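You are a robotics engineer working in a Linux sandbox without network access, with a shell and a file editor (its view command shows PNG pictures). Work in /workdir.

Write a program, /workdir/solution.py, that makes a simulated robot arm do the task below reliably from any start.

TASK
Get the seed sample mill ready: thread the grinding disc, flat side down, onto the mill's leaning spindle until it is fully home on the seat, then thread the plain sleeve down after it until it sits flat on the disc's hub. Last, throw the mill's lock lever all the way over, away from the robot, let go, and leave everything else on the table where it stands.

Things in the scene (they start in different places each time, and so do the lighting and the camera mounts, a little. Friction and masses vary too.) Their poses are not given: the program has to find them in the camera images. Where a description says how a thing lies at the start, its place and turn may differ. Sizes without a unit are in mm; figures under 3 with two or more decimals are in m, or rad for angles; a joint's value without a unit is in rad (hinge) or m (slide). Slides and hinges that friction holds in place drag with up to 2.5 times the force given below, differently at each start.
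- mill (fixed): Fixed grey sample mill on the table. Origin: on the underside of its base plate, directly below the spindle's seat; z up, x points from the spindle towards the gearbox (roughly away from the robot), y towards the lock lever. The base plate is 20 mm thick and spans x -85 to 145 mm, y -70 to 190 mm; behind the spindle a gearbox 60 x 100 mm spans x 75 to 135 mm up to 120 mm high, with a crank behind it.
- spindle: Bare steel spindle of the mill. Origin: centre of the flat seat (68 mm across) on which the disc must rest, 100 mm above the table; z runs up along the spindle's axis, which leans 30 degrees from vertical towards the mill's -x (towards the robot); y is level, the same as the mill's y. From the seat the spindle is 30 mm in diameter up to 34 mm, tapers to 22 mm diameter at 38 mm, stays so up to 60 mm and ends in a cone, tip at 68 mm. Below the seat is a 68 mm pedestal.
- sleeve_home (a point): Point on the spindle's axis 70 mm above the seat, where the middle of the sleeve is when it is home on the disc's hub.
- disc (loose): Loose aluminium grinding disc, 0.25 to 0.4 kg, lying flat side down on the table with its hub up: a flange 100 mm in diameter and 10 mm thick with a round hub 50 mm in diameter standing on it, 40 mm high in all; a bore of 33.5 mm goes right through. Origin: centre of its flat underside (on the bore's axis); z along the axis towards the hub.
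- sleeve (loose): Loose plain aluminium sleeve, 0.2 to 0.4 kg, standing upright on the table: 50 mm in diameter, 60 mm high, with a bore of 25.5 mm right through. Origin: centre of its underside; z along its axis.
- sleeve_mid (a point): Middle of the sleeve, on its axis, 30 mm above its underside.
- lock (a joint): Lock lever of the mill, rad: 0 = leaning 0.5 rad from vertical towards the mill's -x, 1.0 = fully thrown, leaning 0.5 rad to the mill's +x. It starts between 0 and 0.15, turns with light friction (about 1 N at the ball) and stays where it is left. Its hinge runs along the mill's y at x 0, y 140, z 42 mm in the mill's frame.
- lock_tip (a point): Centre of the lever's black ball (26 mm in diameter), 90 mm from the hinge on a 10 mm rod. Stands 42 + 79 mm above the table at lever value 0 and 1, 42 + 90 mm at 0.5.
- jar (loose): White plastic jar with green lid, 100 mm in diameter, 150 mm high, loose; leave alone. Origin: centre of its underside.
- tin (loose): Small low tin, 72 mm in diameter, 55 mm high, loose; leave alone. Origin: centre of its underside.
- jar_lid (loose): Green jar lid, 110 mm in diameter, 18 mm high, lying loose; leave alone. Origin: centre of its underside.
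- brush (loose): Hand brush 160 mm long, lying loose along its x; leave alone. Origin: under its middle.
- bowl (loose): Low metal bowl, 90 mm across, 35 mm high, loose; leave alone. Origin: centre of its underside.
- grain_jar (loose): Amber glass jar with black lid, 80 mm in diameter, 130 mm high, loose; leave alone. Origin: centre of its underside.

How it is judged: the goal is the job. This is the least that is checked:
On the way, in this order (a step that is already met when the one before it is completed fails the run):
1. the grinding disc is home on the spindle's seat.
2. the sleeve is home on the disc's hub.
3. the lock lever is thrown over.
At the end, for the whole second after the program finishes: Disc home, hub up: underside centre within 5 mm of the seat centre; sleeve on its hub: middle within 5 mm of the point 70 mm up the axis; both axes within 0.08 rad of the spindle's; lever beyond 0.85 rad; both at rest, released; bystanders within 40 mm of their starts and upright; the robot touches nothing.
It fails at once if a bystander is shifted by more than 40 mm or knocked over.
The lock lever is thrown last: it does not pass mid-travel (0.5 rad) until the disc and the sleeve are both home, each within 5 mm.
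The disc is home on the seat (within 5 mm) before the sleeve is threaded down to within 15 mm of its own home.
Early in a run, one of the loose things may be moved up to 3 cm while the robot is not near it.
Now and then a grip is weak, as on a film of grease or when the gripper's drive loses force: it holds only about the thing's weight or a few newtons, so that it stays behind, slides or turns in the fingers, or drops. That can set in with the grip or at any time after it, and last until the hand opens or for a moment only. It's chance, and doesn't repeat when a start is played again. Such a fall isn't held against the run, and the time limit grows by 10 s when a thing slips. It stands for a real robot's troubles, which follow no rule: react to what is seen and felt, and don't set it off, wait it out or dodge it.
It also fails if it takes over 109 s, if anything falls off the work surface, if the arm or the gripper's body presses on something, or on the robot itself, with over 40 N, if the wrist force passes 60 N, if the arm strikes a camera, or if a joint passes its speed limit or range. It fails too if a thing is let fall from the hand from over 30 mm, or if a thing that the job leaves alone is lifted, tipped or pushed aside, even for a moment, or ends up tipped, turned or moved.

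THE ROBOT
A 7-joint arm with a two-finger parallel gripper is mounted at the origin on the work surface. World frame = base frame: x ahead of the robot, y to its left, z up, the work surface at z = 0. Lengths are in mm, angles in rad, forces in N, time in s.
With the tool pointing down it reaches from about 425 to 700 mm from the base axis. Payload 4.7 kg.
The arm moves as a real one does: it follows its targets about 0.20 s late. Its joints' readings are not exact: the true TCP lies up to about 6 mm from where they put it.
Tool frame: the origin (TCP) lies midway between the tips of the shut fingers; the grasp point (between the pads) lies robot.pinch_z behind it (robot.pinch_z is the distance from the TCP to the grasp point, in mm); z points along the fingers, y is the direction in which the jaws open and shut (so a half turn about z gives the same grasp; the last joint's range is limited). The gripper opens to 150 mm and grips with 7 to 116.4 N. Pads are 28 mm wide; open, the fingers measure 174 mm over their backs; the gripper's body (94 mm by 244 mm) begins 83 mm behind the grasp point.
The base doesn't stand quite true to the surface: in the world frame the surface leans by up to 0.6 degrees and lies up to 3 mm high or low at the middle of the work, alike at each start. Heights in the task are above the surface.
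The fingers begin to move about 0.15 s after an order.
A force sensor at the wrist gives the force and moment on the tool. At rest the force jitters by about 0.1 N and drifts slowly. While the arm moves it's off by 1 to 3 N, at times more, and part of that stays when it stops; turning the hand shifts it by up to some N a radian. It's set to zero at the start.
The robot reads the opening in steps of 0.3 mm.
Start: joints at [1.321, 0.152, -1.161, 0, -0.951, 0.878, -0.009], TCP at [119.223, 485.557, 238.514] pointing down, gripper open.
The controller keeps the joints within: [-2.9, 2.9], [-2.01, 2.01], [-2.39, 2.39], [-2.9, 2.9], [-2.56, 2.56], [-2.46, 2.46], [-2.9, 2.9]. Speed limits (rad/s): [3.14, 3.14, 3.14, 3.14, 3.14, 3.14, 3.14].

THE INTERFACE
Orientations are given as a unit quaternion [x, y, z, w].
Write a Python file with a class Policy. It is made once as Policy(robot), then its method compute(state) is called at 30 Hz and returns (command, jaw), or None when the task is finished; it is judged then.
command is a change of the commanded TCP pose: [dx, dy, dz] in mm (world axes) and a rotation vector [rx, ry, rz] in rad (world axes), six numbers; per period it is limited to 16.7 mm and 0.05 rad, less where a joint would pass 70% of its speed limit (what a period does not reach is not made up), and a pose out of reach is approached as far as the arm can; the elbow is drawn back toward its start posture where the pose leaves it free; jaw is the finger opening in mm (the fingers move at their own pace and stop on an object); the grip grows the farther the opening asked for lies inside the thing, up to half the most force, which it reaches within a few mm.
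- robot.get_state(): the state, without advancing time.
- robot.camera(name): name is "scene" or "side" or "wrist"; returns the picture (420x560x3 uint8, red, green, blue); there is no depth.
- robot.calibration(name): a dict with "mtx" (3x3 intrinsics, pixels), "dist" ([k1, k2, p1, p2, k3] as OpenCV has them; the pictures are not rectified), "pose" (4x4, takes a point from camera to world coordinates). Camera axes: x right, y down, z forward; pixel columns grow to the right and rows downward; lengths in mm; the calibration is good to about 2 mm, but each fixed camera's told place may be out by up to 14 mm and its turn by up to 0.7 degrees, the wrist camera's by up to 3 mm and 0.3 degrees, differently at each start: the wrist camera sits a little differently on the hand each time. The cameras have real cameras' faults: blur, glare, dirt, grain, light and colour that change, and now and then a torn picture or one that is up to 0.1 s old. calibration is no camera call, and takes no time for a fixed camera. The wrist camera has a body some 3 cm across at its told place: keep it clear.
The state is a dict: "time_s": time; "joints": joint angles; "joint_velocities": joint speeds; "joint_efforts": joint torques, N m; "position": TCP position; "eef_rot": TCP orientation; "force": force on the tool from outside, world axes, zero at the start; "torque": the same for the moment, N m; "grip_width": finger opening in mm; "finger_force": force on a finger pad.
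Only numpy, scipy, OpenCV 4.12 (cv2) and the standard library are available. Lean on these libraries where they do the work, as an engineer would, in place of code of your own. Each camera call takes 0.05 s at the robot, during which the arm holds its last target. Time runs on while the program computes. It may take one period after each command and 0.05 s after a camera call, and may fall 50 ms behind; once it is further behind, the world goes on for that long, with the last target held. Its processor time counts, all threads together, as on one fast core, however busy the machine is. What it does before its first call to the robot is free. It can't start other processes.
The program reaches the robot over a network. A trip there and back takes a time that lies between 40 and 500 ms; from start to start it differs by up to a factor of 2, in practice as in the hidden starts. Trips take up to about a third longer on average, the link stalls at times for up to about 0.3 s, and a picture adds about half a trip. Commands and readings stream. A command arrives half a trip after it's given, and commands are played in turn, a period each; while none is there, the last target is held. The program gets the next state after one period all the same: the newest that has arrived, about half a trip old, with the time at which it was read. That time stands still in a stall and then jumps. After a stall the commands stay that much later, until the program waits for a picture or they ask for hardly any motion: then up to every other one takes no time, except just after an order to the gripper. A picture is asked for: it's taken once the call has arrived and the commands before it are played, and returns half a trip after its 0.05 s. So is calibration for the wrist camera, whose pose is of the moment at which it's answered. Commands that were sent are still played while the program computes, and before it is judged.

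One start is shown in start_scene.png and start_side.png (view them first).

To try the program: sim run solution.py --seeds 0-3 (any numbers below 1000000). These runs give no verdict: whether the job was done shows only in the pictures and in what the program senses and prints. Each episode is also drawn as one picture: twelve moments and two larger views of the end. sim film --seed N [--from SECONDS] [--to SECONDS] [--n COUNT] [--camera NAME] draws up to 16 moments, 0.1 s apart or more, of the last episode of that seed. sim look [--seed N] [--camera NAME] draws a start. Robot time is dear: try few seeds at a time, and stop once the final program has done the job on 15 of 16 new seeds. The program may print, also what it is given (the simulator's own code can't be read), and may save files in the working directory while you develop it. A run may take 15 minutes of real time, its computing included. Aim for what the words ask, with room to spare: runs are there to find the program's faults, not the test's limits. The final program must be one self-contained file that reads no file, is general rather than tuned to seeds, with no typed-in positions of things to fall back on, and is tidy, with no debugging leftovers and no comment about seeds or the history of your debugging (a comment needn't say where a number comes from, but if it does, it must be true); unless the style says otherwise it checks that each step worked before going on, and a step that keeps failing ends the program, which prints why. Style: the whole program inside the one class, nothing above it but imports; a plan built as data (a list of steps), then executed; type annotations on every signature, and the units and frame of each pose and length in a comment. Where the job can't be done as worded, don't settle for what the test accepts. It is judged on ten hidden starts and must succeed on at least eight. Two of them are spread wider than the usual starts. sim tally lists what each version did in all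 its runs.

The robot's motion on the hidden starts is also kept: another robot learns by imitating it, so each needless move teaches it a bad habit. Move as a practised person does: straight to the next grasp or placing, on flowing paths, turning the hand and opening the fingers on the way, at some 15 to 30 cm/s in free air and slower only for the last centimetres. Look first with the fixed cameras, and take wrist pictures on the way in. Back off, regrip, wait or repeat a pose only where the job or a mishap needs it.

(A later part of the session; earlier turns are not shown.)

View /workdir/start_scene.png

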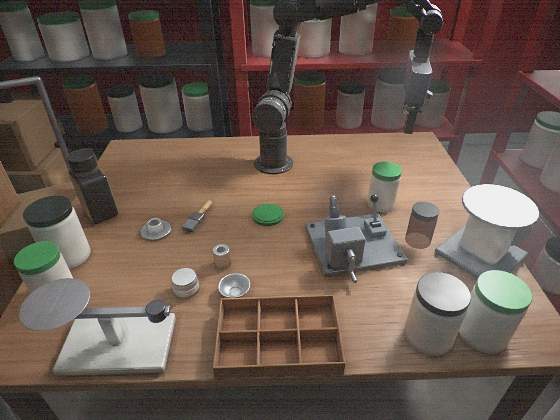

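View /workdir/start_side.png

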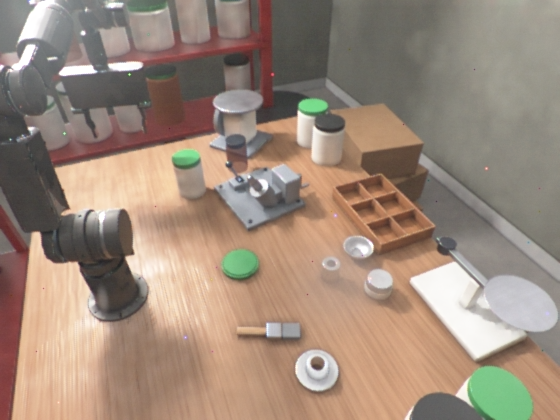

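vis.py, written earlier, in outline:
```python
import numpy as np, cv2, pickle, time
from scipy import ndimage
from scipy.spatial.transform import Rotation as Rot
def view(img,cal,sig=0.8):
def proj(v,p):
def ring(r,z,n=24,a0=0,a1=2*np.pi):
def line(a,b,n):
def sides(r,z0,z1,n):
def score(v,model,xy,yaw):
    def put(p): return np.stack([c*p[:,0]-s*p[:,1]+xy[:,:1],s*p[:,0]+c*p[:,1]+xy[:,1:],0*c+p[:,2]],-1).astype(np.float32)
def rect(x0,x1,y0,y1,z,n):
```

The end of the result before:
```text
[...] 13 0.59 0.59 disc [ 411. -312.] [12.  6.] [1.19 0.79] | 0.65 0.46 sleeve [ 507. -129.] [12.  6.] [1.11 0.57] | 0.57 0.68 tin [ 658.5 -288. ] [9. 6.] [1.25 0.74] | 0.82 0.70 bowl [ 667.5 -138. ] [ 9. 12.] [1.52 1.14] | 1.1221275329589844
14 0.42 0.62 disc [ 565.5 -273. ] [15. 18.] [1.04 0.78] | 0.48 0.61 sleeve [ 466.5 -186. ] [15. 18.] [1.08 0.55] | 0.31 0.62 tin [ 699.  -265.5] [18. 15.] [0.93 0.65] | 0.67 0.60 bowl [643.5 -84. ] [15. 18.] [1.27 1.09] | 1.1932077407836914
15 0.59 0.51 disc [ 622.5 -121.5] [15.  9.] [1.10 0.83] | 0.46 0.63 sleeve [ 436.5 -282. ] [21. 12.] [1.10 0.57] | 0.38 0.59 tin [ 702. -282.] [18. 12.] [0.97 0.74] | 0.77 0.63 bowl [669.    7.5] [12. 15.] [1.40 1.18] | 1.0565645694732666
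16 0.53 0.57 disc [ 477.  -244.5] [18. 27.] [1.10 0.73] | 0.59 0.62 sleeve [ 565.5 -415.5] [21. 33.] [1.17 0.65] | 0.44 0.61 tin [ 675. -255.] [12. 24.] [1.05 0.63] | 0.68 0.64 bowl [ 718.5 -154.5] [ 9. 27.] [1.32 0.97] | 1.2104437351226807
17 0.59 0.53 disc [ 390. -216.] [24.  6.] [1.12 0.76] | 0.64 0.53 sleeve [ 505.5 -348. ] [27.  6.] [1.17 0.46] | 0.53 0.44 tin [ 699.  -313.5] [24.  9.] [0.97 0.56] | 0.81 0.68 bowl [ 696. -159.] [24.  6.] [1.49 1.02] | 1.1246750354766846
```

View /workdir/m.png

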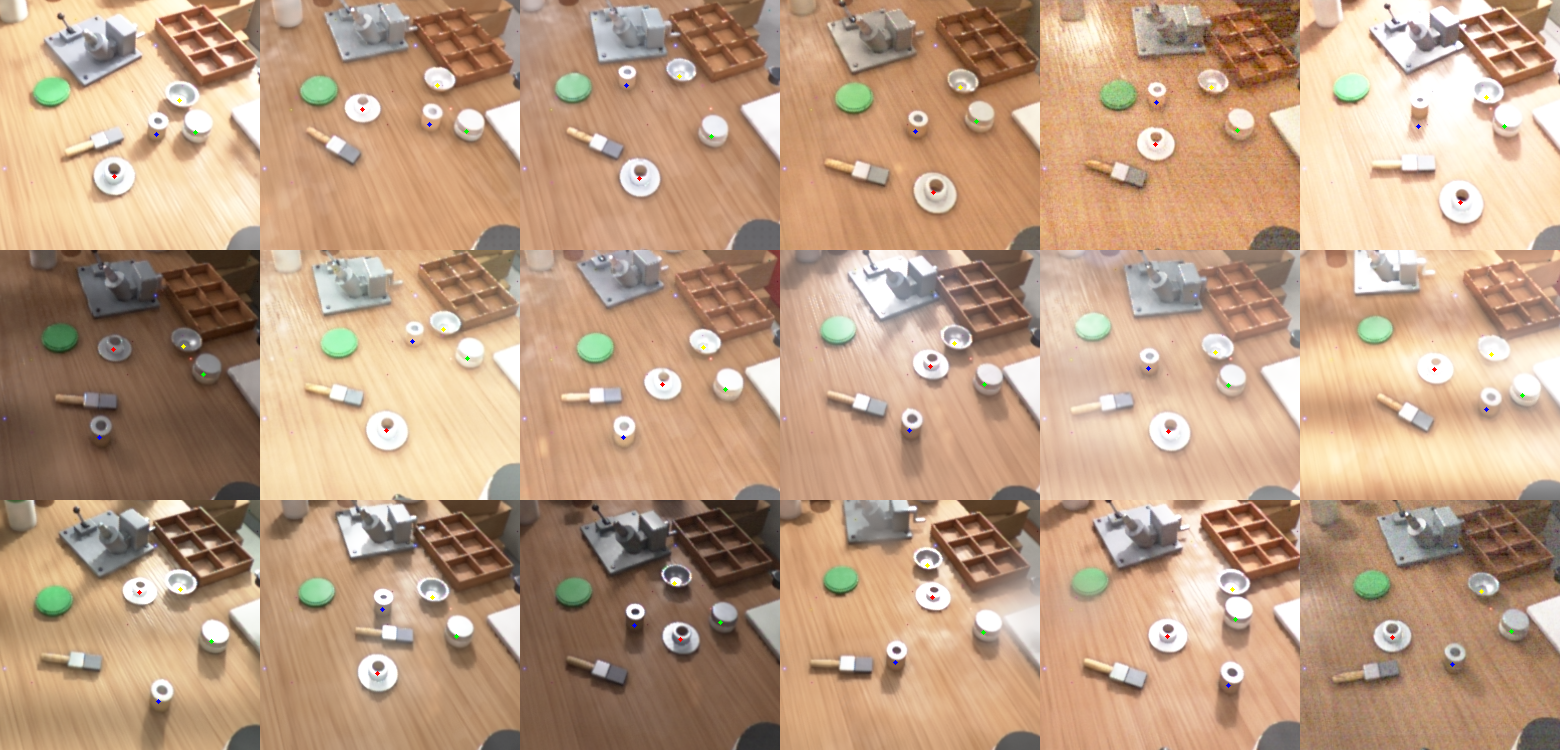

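```bash
cd /workdir; cat >> vis.py <<'E'
def grid(c,half,step):
    ax=[np.arange(-h,h+s/2,s)+m for m,h,s in zip(c,half,step)]
    return np.stack(np.meshgrid(*ax,indexing='ij'),-1).reshape(-1,len(c))
def find_mill(v,vb):
    g=grid((570,190,0),(170,200,.6),(8,8,.05))
    s=score(vb,MILL,g[:,:2],g[:,2]); best=g[s.argmax()]
    sec=s[np.hypot(*(g[:,:2]-best[:2]).T)>30].max()
    g=grid(best,(12,12,.06),(2,2,.01)); s2=score(v,MILL,g[:,:2],g[:,2])
    return g[s2.argmax()],s.max(),sec,s2.max()
E
cat > t2.py <<'E'
from vis import *
np.set_printoptions(precision=2,suppress=True)
out=[]
for i in range(18):
    d=load(i); t=time.time()
    r=[]
    for c in('scene','side'):
        v=view(*d[c]); m=find_mill(v,view(*d[c],1.3)); r.append((m[0],np.array(m[1:])))
    print(i,r,r[0][0]-r[1][0],time.time()-t)
E
python3 t2.py
```

```text
0 [(array([508.  ,  60.  ,   0.24]), array([0.57, 0.27, 0.6 ])), (array([486.  ,  48.  ,   0.22]), array([0.58, 0.33, 0.62]))] [22.   12.    0.02] 1.0251224040985107
1 [(array([530.  , 136.  ,  -0.05]), array([0.37, 0.2 , 0.33])), (array([540.  , 122.  ,  -0.08]), array([0.5 , 0.31, 0.53]))] [-10.    14.     0.03] 0.7807023525238037
2 [(array([550. , 110. ,  -0.2]), array([0.66, 0.33, 0.68])), (array([560.  , 114.  ,  -0.21]), array([0.5 , 0.26, 0.52]))] [-10.    -4.     0.01] 0.8547236919403076
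3 [(array([494.  , 104.  ,   0.06]), array([0.55, 0.29, 0.63])), (array([486.  ,  98.  ,   0.05]), array([0.51, 0.26, 0.56]))] [8.   6.   0.01] 0.8130826950073242
4 [(array([570. , 120. ,  -0.2]), array([0.62, 0.34, 0.68])), (array([576.  , 114.  ,  -0.21]), array([0.32, 0.15, 0.33]))] [-6.    6.    0.01] 0.8230347633361816
5 [(array([580.  ,  86.  ,   0.17]), array([0.44, 0.21, 0.45])), (array([578.  , 102.  ,   0.16]), array([0.49, 0.25, 0.51]))] [  2.   -16.     0.01] 0.8376293182373047
6 [(array([570.  , 102.  ,  -0.04]), array([0.53, 0.27, 0.53])), (array([568.  , 116.  ,  -0.04]), array([0.48, 0.28, 0.49]))] [  2. -14.   0.] 0.7626490592956543
7 [(array([452.  , 142.  ,  -0.14]), array([0.51, 0.33, 0.56])), (array([454.  , 142.  ,  -0.14]), array([0.48, 0.26, 0.52]))] [-2.  0.  0.] 0.77518630027771
8 [(array([580.  , 174.  ,   0.16]), array([0.57, 0.28, 0.64])), (array([546.  , 162.  ,   0.14]), array([0.58, 0.27, 0.61]))] [34.   12.    0.02] 0.6314740180969238
9 [(array([580.  , 104.  ,   0.15]), array([0.55, 0.29, 0.62])), (array([568.  , 108.  ,   0.13]), array([0.46, 0.29, 0.5 ]))] [12.   -4.    0.02] 0.6679441928863525
10 [(array([594.  , 104.  ,  -0.18]), array([0.6 , 0.34, 0.64])), (array([584.  , 112.  ,  -0.18]), array([0.52, 0.27, 0.54]))] [10. -8.  0.] 0.663536787033081
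11 [(array([448.  , 226.  ,  -0.23]), array([0.58, 0.34, 0.62])), (array([458.  , 252.  ,  -0.24]), array([0.5 , 0.27, 0.54]))] [-10.   -26.     0.01] 0.6306958198547363
12 [(array([572.  ,  84.  ,   0.22]), array([0.56, 0.24, 0.6 ])), (array([538.  ,  96.  ,   0.21]), array([0.54, 0.29, 0.58]))] [ 34.   -12.     0.01] 0.66243577003479
13 [(array([584.  , 158.  ,  -0.12]), array([0.61, 0.29, 0.65])), (array([574.  , 156.  ,  -0.13]), array([0.46, 0.31, 0.48]))] [10.    2.    0.01] 0.6632122993469238
14 [(array([542. ,  94. ,   0.1]), array([0.49, 0.21, 0.48])), (array([534.  ,  78.  ,   0.08]), array([0.55, 0.3 , 0.57]))] [ 8.   16.    0.02] 0.634584903717041
15 [(array([558.  , 242.  ,  -0.21]), array([0.51, 0.24, 0.56])), (array([546.  , 236.  ,  -0.25]), array([0.5 , 0.29, 0.53]))] [12.    6.    0.04] 0.6337783336639404
16 [(array([508.  , 112.  ,   0.09]), array([0.56, 0.26, 0.59])), (array([492.  ,  96.  ,   0.09]), array([0.52, 0.27, 0.53]))] [16. 16.  0.] 0.6125888824462891
17 [(array([590.  ,  86.  ,  -0.07]), array([0.59, 0.31, 0.62])), (array([570.  ,  82.  ,  -0.06]), array([0.42, 0.19, 0.44]))] [20.    4.   -0.01] 0.6770789623260498
```

```bash
cd /workdir; cat > probe_body.py <<'E'
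import os
FLIP=Rot.from_euler('y',np.pi)
def R(p): return Rot.from_euler('ZYX',p[3:6])
class Policy:
    def __init__(s,robot):
        s.r=robot; s.g=s.main(); s.log=[]; s.pics=[]; s.jaw=150.
    def compute(s,st):
        s.st=st
        s.meas=np.r_[st['position'],(Rot.from_quat(st['eef_rot'])*FLIP).as_euler('ZYX')]
        if not s.log: s.cmd=s.meas.copy()
        s.log.append((st,s.cmd.copy(),s.meas.copy(),s.jaw))
        p=next(s.g,None)
        if p is None:
            pickle.dump((s.log,s.pics),open(f'data/m{len([f for f in os.listdir("data") if f[0]=="m"])}.pkl','wb')); return None
        c=np.r_[p[:3]-s.cmd[:3],(R(p)*R(s.cmd).inv()).as_rotvec()]; s.cmd=p.copy()
        return c,s.jaw
    def move(s,*legs):
        pts=[s.cmd[None]]
        for p,v in legs:
            a=pts[-1][-1]; p=np.array(p,float)
            n=int(np.ceil(30*max(np.linalg.norm(p[:3]-a[:3])/v,np.linalg.norm(p[3:]-a[3:])/.9)))+1
            pts.append(np.linspace(a,p,n+1)[1:])
        P=np.vstack(pts); P=np.pad(P,((5,5),(0,0)),'edge')
        yield from ndimage.uniform_filter1d(P,11,axis=0,mode='nearest')
    def wait(s,n):
        for _ in range(n): yield s.cmd
    def pic(s,name,n=12):
        yield from s.wait(n)
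        im=s.r.camera('wrist'); cal=s.r.calibration('wrist'); s.pics.append((name,im,cal,s.r.get_state()))
        print(name,s.st['time_s'],s.meas-s.cmd,s.st['joints'],s.st['force'],s.st['grip_width'],s.st['finger_force'])
        return view(im,cal)
    def main(s):
        np.set_printoptions(precision=3,suppress=True,linewidth=200)
        V=[view(s.r.camera(c),s.r.calibration(c)) for c in('scene','side')]
        mill=np.mean([find_mill(v,v)[0] for v in V],0)
        G=grid((520,-230),(200,240),(4,4)); pos={}
        for k in('disc','sleeve'):
            pos[k]=np.mean([G[score(v,ROUND[k],G,np.arctan2(*(v['eye'][:2]-G).T[::-1])).argmax()] for v in V],0)
        print(mill,pos)
        o=np.r_[mill[:2],100,mill[2],-np.pi/6,0]
        def sp(x,y,z): return np.r_[o[:3]+R(o).apply([x,y,z]),o[3:]]
        yield from s.move((sp(-70,-60,130),250))
        yield from s.pic('mill')
        for k in('sleeve','disc'):
            xy=pos[k]; yaw=0
            yield from s.move(([xy[0]-60,xy[1],140,yaw,0,0],250))
            v=yield from s.pic(k)
            G=grid(xy,(36,36),(1,1)); sc=score(v,ROUND[k],G,np.arctan2(*(v['eye'][:2]-G).T[::-1])); xy=G[sc.argmax()]; print(k,xy,sc.max())
        s.jaw=85
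        yield from s.move(([*xy,70,0,0,0],200),([*xy,15,0,0,0],100))
        yield from s.pic('pre')
        s.jaw=35
        yield from s.pic('held',30)
        yield from s.move(([*xy,120,0,0,0],150),(sp(-70,-60,130),250))
        yield from s.pic('mill2')
        yield from s.move((sp(-50,0,110),150))
        yield from s.pic('mill3')
        yield from s.move((sp(0,0,105),150))
        yield from s.pic('mill4')
        yield from s.move((sp(-70,-60,130),150),([*xy,120,0,0,0],250),([*xy,22,0,0,0],100))
        yield from s.wait(15)
        f0=s.st['force'].copy()
        for i in range(200):
            if s.st['force'][2]-f0[2]>15: break
            yield s.cmd-[0,0,.1,0,0,0]
        yield from s.wait(20)
        s.jaw=85
        yield from s.wait(30)
E
cat vis.py probe_body.py > probe2.py; sim run probe2.py --seeds 3
```

```text
seed 3: ran (31.78 s, 1.35 s of it while the program computed)
  peaks (forces smoothed over 0.04 s; joint_speed as a share of its limit): {'wrist_N': 19.84, 'joint_speed': 0.38}
  printed:
    [490.   102.     0.05] {'disc': array([ 472., -396.]), 'sleeve': array([ 506., -226.])}
    mill 4.625 [ 0.621  4.576  7.733 -0.007 -0.008  0.001] [ 0.186 -0.834 -2.119 -0.073 -1.043  0.287  0.141] [0.154 0.247 3.106] 149.863 0.0
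    sleeve 7.0167 [ 2.156  5.849  5.797  0.    -0.023 -0.004] [-0.472  0.127 -1.406  0.007 -0.887  0.699 -0.472] [-0.167 -1.559  2.683] 149.863 0.0
    sleeve [ 496. -225.] 0.5741829068032311
    disc 9.0083 [ 4.663  5.303  8.902 -0.009 -0.019 -0.003] [-0.77   0.33  -1.17   0.011 -0.832  0.793 -0.76 ] [ 0.034 -0.48   2.43 ] 149.863 0.0
    disc [ 439. -395.] 0.4384206015583819
    pre 11.3833 [ 5.77   4.29  10.187 -0.003 -0.02  -0.004] [-0.736  0.457 -1.299  0.01  -0.743  0.625 -0.734] [0.15  0.413 2.78 ] 85.094 0.0
    held 12.8167 [ 5.354  2.734  9.186 -0.006 -0.021 -0.006] [-0.738  0.458 -1.3    0.01  -0.743  0.622 -0.734] [0.638 0.123 2.79 ] 49.050999999999995 58.186196166025184
    mill2 16.65 [ 5.528 -6.471 12.584 -0.011 -0.006  0.002] [ 0.103 -0.814 -2.096 -0.031 -1.052  0.279  0.062] [-0.555 -0.223 -0.352] 49.050999999999995 58.17406034402666
    mill3 18.5917 [ 3.773  2.572  6.675 -0.004 -0.017 -0.002] [ 0.49  -0.695 -2.098 -0.237 -0.965  0.286  0.463] [ 0.705  0.811 -0.241] 49.050999999999995 58.17452277515258
    mill4 20.1917 [ 3.774  3.204  8.5   -0.006 -0.019 -0.002] [ 0.406 -0.554 -1.979 -0.199 -0.906  0.305  0.384] [ 0.406  0.19  -0.65 ] 49.050999999999995 58.17463543819031
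seed 3 drawn, picture: /workdir/pics/film_19_3.png
1 run
```

```bash
cd /workdir; cat > pl.py <<'E'
import pickle,sys,numpy as np,cv2
log,pics=pickle.load(open(sys.argv[1],'rb'))[:2]
ims=[cv2.putText(p[1][:,:,::-1].copy(),p[0],(5,410),0,.6,(0,255,0)) for p in pics]
while len(ims)%3: ims.append(ims[0]*0)
cv2.imwrite('m.png',np.vstack([np.hstack(ims[k:k+3]) for k in range(0,len(ims),3)]))
try:
    import matplotlib; matplotlib.use('Agg'); import matplotlib.pyplot as plt
    t=np.array([l[0]['time_s'] for l in log]); c=np.array([l[1] for l in log]); m=np.array([l[2] for l in log]); f=np.array([l[0]['force'] for l in log])
    fig,a=plt.subplots(4,figsize=(18,12))
    a[0].plot(t,c[:,:3]);a[0].plot(t,m[:,:3],'--');a[1].plot(t,(m-c)[:,:3]);a[1].set_ylim(-20,20);a[2].plot(t,(m-c)[:,3:]);a[2].set_ylim(-.04,.04);a[3].plot(t,f)
    [x.grid() for x in a]; plt.tight_layout(); plt.savefig('pl.png')
except Exception as e: print(e)
E
python3 pl.py data/m0.pkl
```

View /workdir/m.png

View /workdir/pics/film_19_3.png

```text
No module named 'matplotlib'
```

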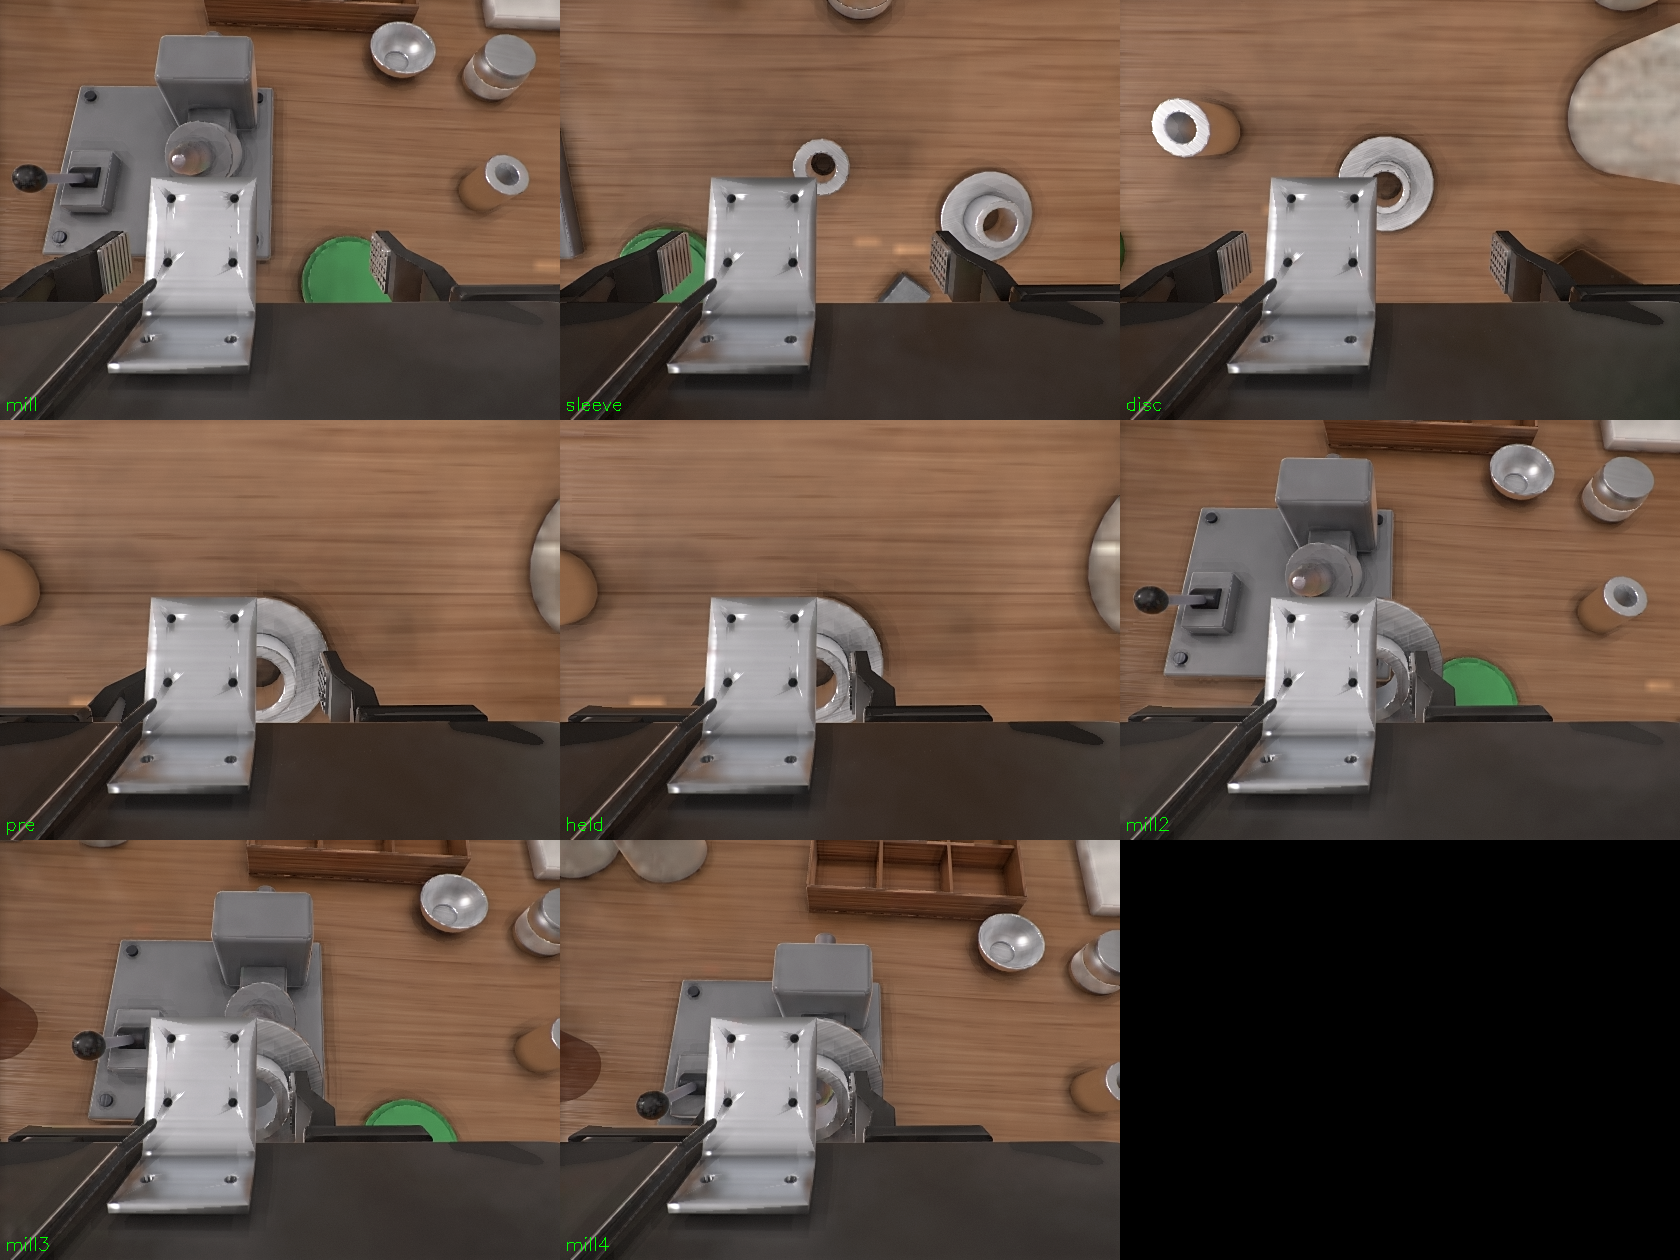

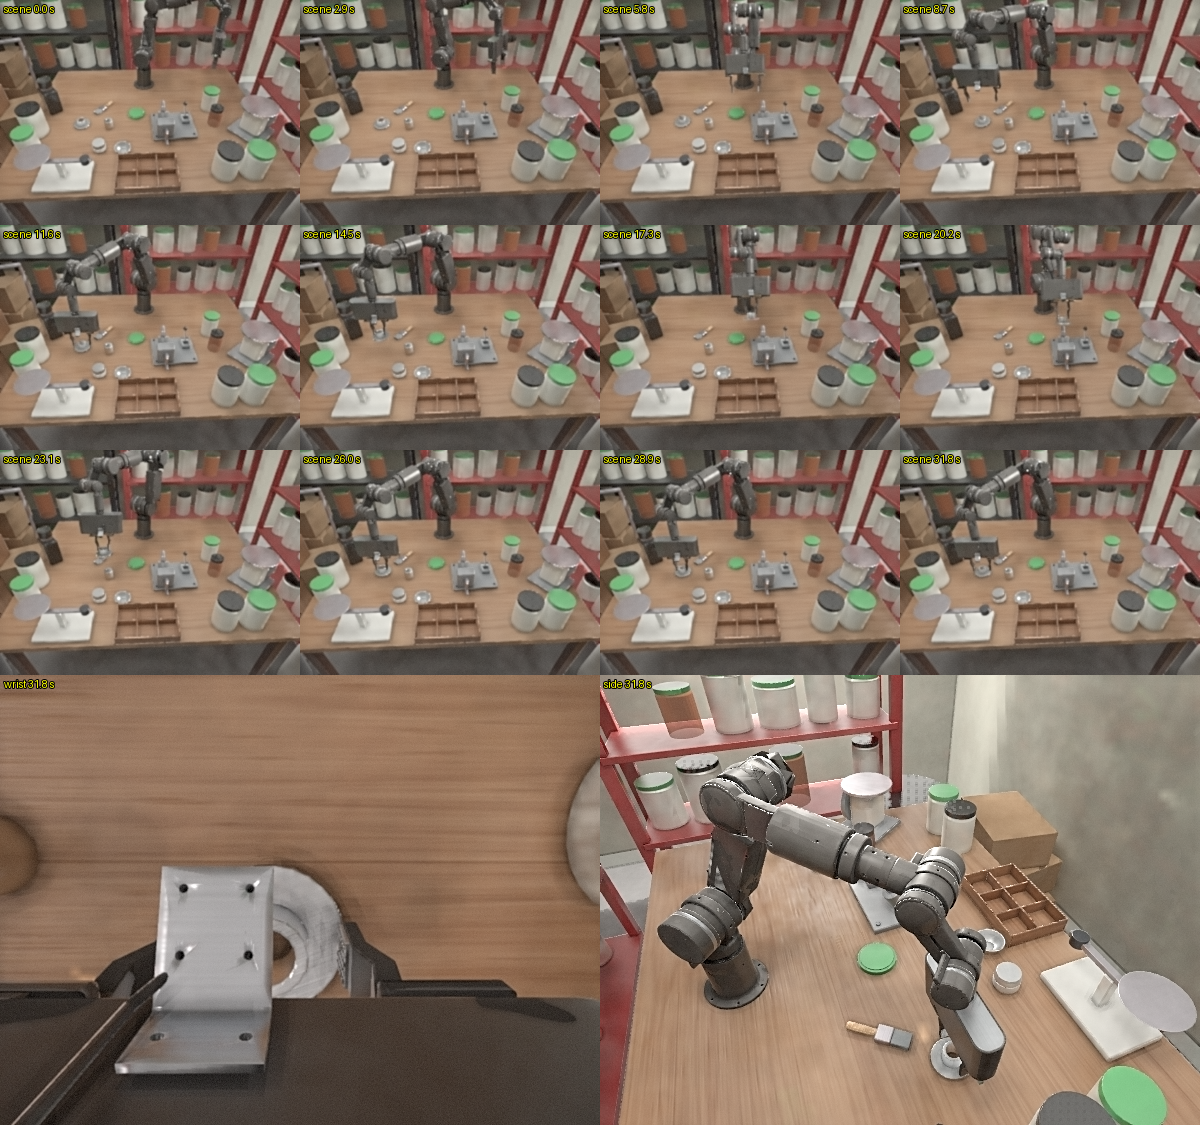

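```bash
cd /workdir; cat > pl.py <<'E'
import pickle,sys,numpy as np,cv2
log,pics=pickle.load(open(sys.argv[1],'rb'))[:2]
ims=[cv2.putText(p[1][:,:,::-1].copy(),p[0],(5,410),0,.6,(0,255,0)) for p in pics]
while len(ims)%3: ims.append(ims[0]*0)
cv2.imwrite('m.png',np.vstack([np.hstack(ims[k:k+3]) for k in range(0,len(ims),3)]))
t=np.array([l[0]['time_s'] for l in log]); c=np.array([l[1] for l in log]); m=np.array([l[2] for l in log]); f=np.array([l[0]['force'] for l in log]); tq=np.array([l[0]['torque'] for l in log])
t0,t1=(float(sys.argv[2]),float(sys.argv[3])) if len(sys.argv)>2 else (0,t[-1])
def panel(Y,lo,hi,step,name):
    W,H=1800,260; im=np.full((H,W,3),255,np.uint8)
    for y in np.arange(lo,hi+1e-9,step):
        r=int(H-(y-lo)/(hi-lo)*H); cv2.line(im,(0,r),(W,r),(215,)*3); cv2.putText(im,f'{y:.3g}',(0,r),0,.4,0)
    for x in range(int(t0),int(t1)+1):
        r=int((x-t0)/(t1-t0)*W); cv2.line(im,(r,0),(r,H),(215,)*3); cv2.putText(im,str(x),(r,H-3),0,.4,0)
    for k in range(Y.shape[1]):
        cv2.polylines(im,[np.c_[(t-t0)/(t1-t0)*W,H-(Y[:,k]-lo)/(hi-lo)*H].astype(np.int32)],False,[(0,0,255),(0,160,0),(255,0,0)][k%3],1,cv2.LINE_AA)
    cv2.putText(im,name,(60,15),0,.5,0); cv2.line(im,(0,0),(W,0),0); return im
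cv2.imwrite('pl.png',np.vstack([panel(np.c_[c[:,:3],m[:,:3]],-500,700,200,'pos'),panel((m-c)[:,:3],-15,20,5,'err'),panel((m-c)[:,3:],-.04,.04,.01,'rot'),panel(f,-15,20,5,'F'),panel(tq,-1,1,.25,'T')]))
E
python3 pl.py data/m0.pkl; python3 -c "
import pickle,numpy as np
np.set_printoptions(precision=3,suppress=True,linewidth=200)
log,pics=pickle.load(open('data/m0.pkl','rb'))
for l in log[-130::3]: print(l[0]['time_s'],l[1][:3],l[2],l[0]['force'],l[0]['torque'],l[0]['grip_width'],l[3])
for l in log:
  if 11.5<l[0]['time_s']<13: print(l[0]['time_s'],l[0]['grip_width'],l[3],l[0]['finger_force'],l[0]['force'])
"
```

View /workdir/pl.png

```text
26.0167 [ 439.  -395.    19.1] [ 443.72  -391.464   29.046   -0.005   -0.019   -0.004] [ 0.213  0.577 -0.979] [0.108 0.057 0.001] 49.050999999999995 35
26.1167 [ 439.  -395.    18.8] [ 443.887 -391.615   28.89    -0.005   -0.019   -0.005] [ 0.35   0.442 -0.742] [0.111 0.051 0.009] 49.050999999999995 35
26.2167 [ 439.  -395.    18.5] [ 443.863 -391.573   28.614   -0.005   -0.019   -0.004] [ 0.477  0.562 -0.902] [ 0.108  0.06  -0.009] 49.050999999999995 35
26.3083 [ 439.  -395.    18.2] [ 443.849 -391.581   28.345   -0.005   -0.019   -0.004] [ 0.464  0.271 -0.838] [ 0.107  0.053 -0.003] 49.050999999999995 35
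26.3833 [ 439.  -395.    17.9] [ 443.87  -391.593   28.139   -0.005   -0.019   -0.004] [ 0.5    0.405 -0.77 ] [ 0.101  0.047 -0.005] 49.050999999999995 35
26.4917 [ 439.  -395.    17.6] [ 443.866 -391.586   27.819   -0.005   -0.019   -0.004] [ 0.444  0.461 -0.555] [ 0.117  0.049 -0.012] 49.050999999999995 35
26.6083 [ 439.  -395.    17.3] [ 443.851 -391.581   27.471   -0.005   -0.019   -0.004] [ 0.337  0.373 -0.747] [0.096 0.047 0.008] 49.050999999999995 35
26.7083 [ 439. -395.   17.] [ 443.86  -391.591   27.212   -0.005   -0.019   -0.004] [ 0.61   0.452 -0.578] [0.101 0.056 0.   ] 49.050999999999995 35
26.8083 [ 439.  -395.    16.7] [ 443.855 -391.581   26.907   -0.005   -0.019   -0.004] [ 0.566  0.442 -0.612] [0.102 0.043 0.014] 49.050999999999995 35
26.9083 [ 439.  -395.    16.4] [ 443.859 -391.591   26.626   -0.005   -0.019   -0.004] [ 0.507  0.32  -0.472] [ 0.101  0.048 -0.008] 49.050999999999995 35
26.9833 [ 439.  -395.    16.1] [ 443.861 -391.594   26.404   -0.005   -0.019   -0.004] [ 0.554  0.157 -0.756] [0.111 0.047 0.004] 49.050999999999995 35
27.1 [ 439.  -395.    15.8] [ 443.859 -391.598   26.052   -0.005   -0.019   -0.004] [ 0.32   0.525 -0.762] [ 0.09   0.049 -0.001] 49.050999999999995 35
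27.2 [ 439.  -395.    15.5] [ 443.857 -391.579   25.749   -0.005   -0.019   -0.004] [ 0.124  0.263 -0.907] [ 0.095  0.052 -0.003] 49.050999999999995 35
27.3167 [ 439.  -395.    15.2] [ 443.863 -391.588   25.402   -0.005   -0.019   -0.004] [ 0.274  0.334 -0.613] [0.105 0.041 0.01 ] 49.050999999999995 35
27.4 [ 439.  -395.    14.9] [ 443.868 -391.606   25.141   -0.005   -0.019   -0.004] [ 0.489  0.481 -0.79 ] [ 0.095  0.047 -0.003] 49.050999999999995 35
27.5167 [ 439.  -395.    14.6] [ 443.846 -391.589   24.743   -0.005   -0.019   -0.004] [ 0.289  0.415 -1.119] [0.089 0.041 0.008] 49.050999999999995 35
27.6167 [ 439.  -395.    14.3] [ 443.855 -391.595   24.43    -0.005   -0.019   -0.004] [ 0.508  0.169 -0.912] [ 0.099  0.051 -0.003] 49.050999999999995 35
27.7083 [ 439. -395.   14.] [ 443.883 -391.63    24.288   -0.005   -0.019   -0.005] [0.147 0.239 0.059] [ 0.091  0.085 -0.008] 49.050999999999995 35
27.7917 [ 439.  -395.    13.7] [ 443.975 -391.698   24.239   -0.005   -0.02    -0.005] [-0.023  0.65   1.49 ] [ 0.095  0.12  -0.017] 49.050999999999995 35
27.9083 [ 439.  -395.    13.4] [ 444.105 -391.791   24.191   -0.006   -0.02    -0.005] [-0.179  0.878  3.313] [ 0.112  0.169 -0.011] 49.050999999999995 35
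28.0083 [ 439.  -395.    13.1] [ 444.145 -391.811   24.163   -0.007   -0.02    -0.005] [-0.645  1.239  5.793] [ 0.187  0.27  -0.006] 49.050999999999995 35
28.1083 [ 439.  -395.    12.8] [ 444.155 -391.817   24.157   -0.007   -0.02    -0.005] [-0.937  1.422  7.386] [ 0.236  0.336 -0.004] 49.050999999999995 35
28.2 [ 439.  -395.    12.5] [ 444.16  -391.812   24.143   -0.007   -0.02    -0.005] [-1.25   1.821  8.512] [ 0.301  0.405 -0.01 ] 49.050999999999995 35
28.3083 [ 439.  -395.    12.2] [ 444.151 -391.821   24.13    -0.007   -0.02    -0.005] [-1.517  2.202  9.976] [ 0.367  0.483 -0.002] 49.050999999999995 35
28.4083 [ 439.  -395.    11.9] [ 444.153 -391.824   24.116   -0.007   -0.02    -0.005] [-2.036  2.418 11.245] [ 0.426  0.548 -0.005] 49.050999999999995 35
28.5083 [ 439.  -395.    11.6] [ 444.156 -391.823   24.108   -0.007   -0.02    -0.005] [-2.141  2.765 12.798] [0.486 0.603 0.002] 49.050999999999995 35
28.6167 [ 439.  -395.    11.3] [ 444.167 -391.822   24.095   -0.007   -0.02    -0.005] [-2.611  2.949 14.141] [ 0.553  0.679 -0.005] 49.050999999999995 35
28.6917 [ 439.  -395.    11.2] [ 444.153 -391.833   24.084   -0.007   -0.02    -0.005] [-2.866  3.054 15.461] [0.609 0.746 0.006] 49.050999999999995 35
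28.8 [ 439.  -395.    11.2] [ 444.152 -391.82    24.06    -0.007   -0.02    -0.005] [-3.126  3.278 16.896] [0.672 0.811 0.013] 49.050999999999995 35
28.9 [ 439.  -395.    11.2] [ 444.159 -391.823   24.057   -0.007   -0.02    -0.005] [-3.213  3.555 18.055] [0.722 0.874 0.008] 49.050999999999995 35
28.9833 [ 439.  -395.    11.2] [ 444.169 -391.823   24.055   -0.007   -0.02    -0.005] [-3.48   3.702 18.427] [0.748 0.902 0.006] 49.050999999999995 35
29.0917 [ 439.  -395.    11.2] [ 444.172 -391.826   24.057   -0.007   -0.02    -0.005] [-3.528  3.661 18.864] [ 0.779  0.93  -0.009] 49.050999999999995 35
29.2083 [ 439.  -395.    11.2] [ 444.167 -391.823   24.051   -0.007   -0.02    -0.005] [-3.917  3.971 18.895] [0.788 0.947 0.002] 49.050999999999995 35
29.2917 [ 439.  -395.    11.2] [ 444.505 -392.145   24.038   -0.007   -0.021   -0.006] [-2.948  2.994 18.184] [ 0.711  0.769 -0.005] 49.050999999999995 35
29.4167 [ 439.  -395.    11.2] [ 444.522 -392.142   24.054   -0.007   -0.021   -0.006] [-3.103  3.296 18.557] [ 0.729  0.803 -0.01 ] 49.050999999999995 85
29.4833 [ 439.  -395.    11.2] [ 444.505 -392.147   24.04    -0.007   -0.021   -0.006] [-3.18   3.349 18.723] [0.723 0.801 0.009] 49.050999999999995 85
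29.6083 [ 439.  -395.    11.2] [ 444.511 -392.142   24.044   -0.007   -0.021   -0.006] [-3.124  3.32  18.731] [ 0.73   0.817 -0.007] 49.050999999999995 85
29.6833 [ 439.  -395.    11.2] [ 445.384 -392.885   22.51    -0.007   -0.023   -0.008] [ 1.403 -0.288  3.096] [ 0.018 -0.031 -0.001] 55.28399999999999 85
29.8083 [ 439.  -395.    11.2] [ 444.326 -391.893   20.751   -0.007   -0.02    -0.005] [0.104 0.505 3.046] [0.114 0.062 0.006] 78.86099999999999 85
29.9167 [ 439.  -395.    11.2] [ 444.235 -391.809   20.649   -0.007   -0.02    -0.005] [0.43  0.541 3.192] [0.121 0.073 0.003] 84.28099999999999 85
30.0167 [ 439.  -395.    11.2] [ 444.394 -391.939   20.74    -0.006   -0.021   -0.006] [ 0.919 -0.177  3.23 ] [ 0.045 -0.019  0.009] 84.823 85
30.1083 [ 439.  -395.    11.2] [ 444.329 -391.883   20.629   -0.006   -0.02    -0.005] [0.739 0.227 3.33 ] [0.071 0.022 0.009] 85.094 85
30.2083 [ 439.  -395.    11.2] [ 444.142 -391.725   20.22    -0.005   -0.02    -0.005] [0.393 0.092 2.7  ] [ 0.067  0.039 -0.   ] 85.094 85
30.3167 [ 439.  -395.    11.2] [ 444.181 -391.76    20.252   -0.005   -0.02    -0.005] [ 0.384 -0.036  3.102] [0.06  0.027 0.008] 85.094 85
11.8667 85.094 35 0.0 [0.244 0.078 2.603]
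11.9 85.094 35 0.0 [0.125 0.144 2.687]
11.9333 85.094 35 0.0 [0.426 0.191 2.614]
11.9583 85.094 35 0.0 [0.177 0.44  2.635]
11.9917 85.094 35 0.0 [0.289 0.306 2.735]
12.0083 85.094 35 0.0 [0.238 0.167 2.736]
12.0333 85.094 35 0.0 [0.209 0.214 2.694]
12.0917 85.094 35 0.0 [0.253 0.321 2.785]
12.125 85.094 35 0.0 [0.029 0.286 2.716]
12.1583 82.38399999999999 35 0.0 [0.166 0.257 2.579]
12.2 76.151 35 0.0 [-0.039  0.262  2.658]
12.2333 69.64699999999999 35 0.0 [0.085 0.095 2.918]
12.2667 62.872 35 0.0 [-0.072  0.33   2.859]
12.2917 57.723 35 2.428542101405071 [-0.782  0.507  2.974]
12.325 50.40599999999999 35 7.590044439468642 [ 2.468 -3.422  1.929]
12.3667 49.050999999999995 35 58.196833805886854 [-0.477 -0.725  2.942]
12.3833 49.050999999999995 35 58.190472187052364 [0.474 0.293 3.536]
12.4167 49.050999999999995 35 58.18537873499736 [0.543 0.019 2.797]
12.4583 49.050999999999995 35 58.18538398907549 [ 0.536 -0.126  2.862]
12.4917 49.050999999999995 35 58.18693165794684 [ 0.591 -0.011  3.053]
12.525 49.050999999999995 35 58.18588783247833 [0.319 0.039 2.966]
12.5417 49.050999999999995 35 58.18675142159918 [0.437 0.245 3.06 ]
12.575 49.050999999999995 35 58.186181509590824 [0.526 0.01  3.176]
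12.6167 49.050999999999995 35 58.186054515354044 [0.575 0.022 3.038]
12.6583 49.050999999999995 35 58.185901602264494 [0.564 0.06  2.843]
12.6917 49.050999999999995 35 58.18636969837826 [0.432 0.18  3.01 ]
12.7167 49.050999999999995 35 58.18611631148087 [0.367 0.061 2.964]
12.7583 49.050999999999995 35 58.1864059801228 [0.252 0.17  3.046]
12.7917 49.050999999999995 35 58.18608836361818 [ 0.507 -0.024  3.171]
12.8167 49.050999999999995 35 58.186196166025184 [0.638 0.123 2.79 ]
```

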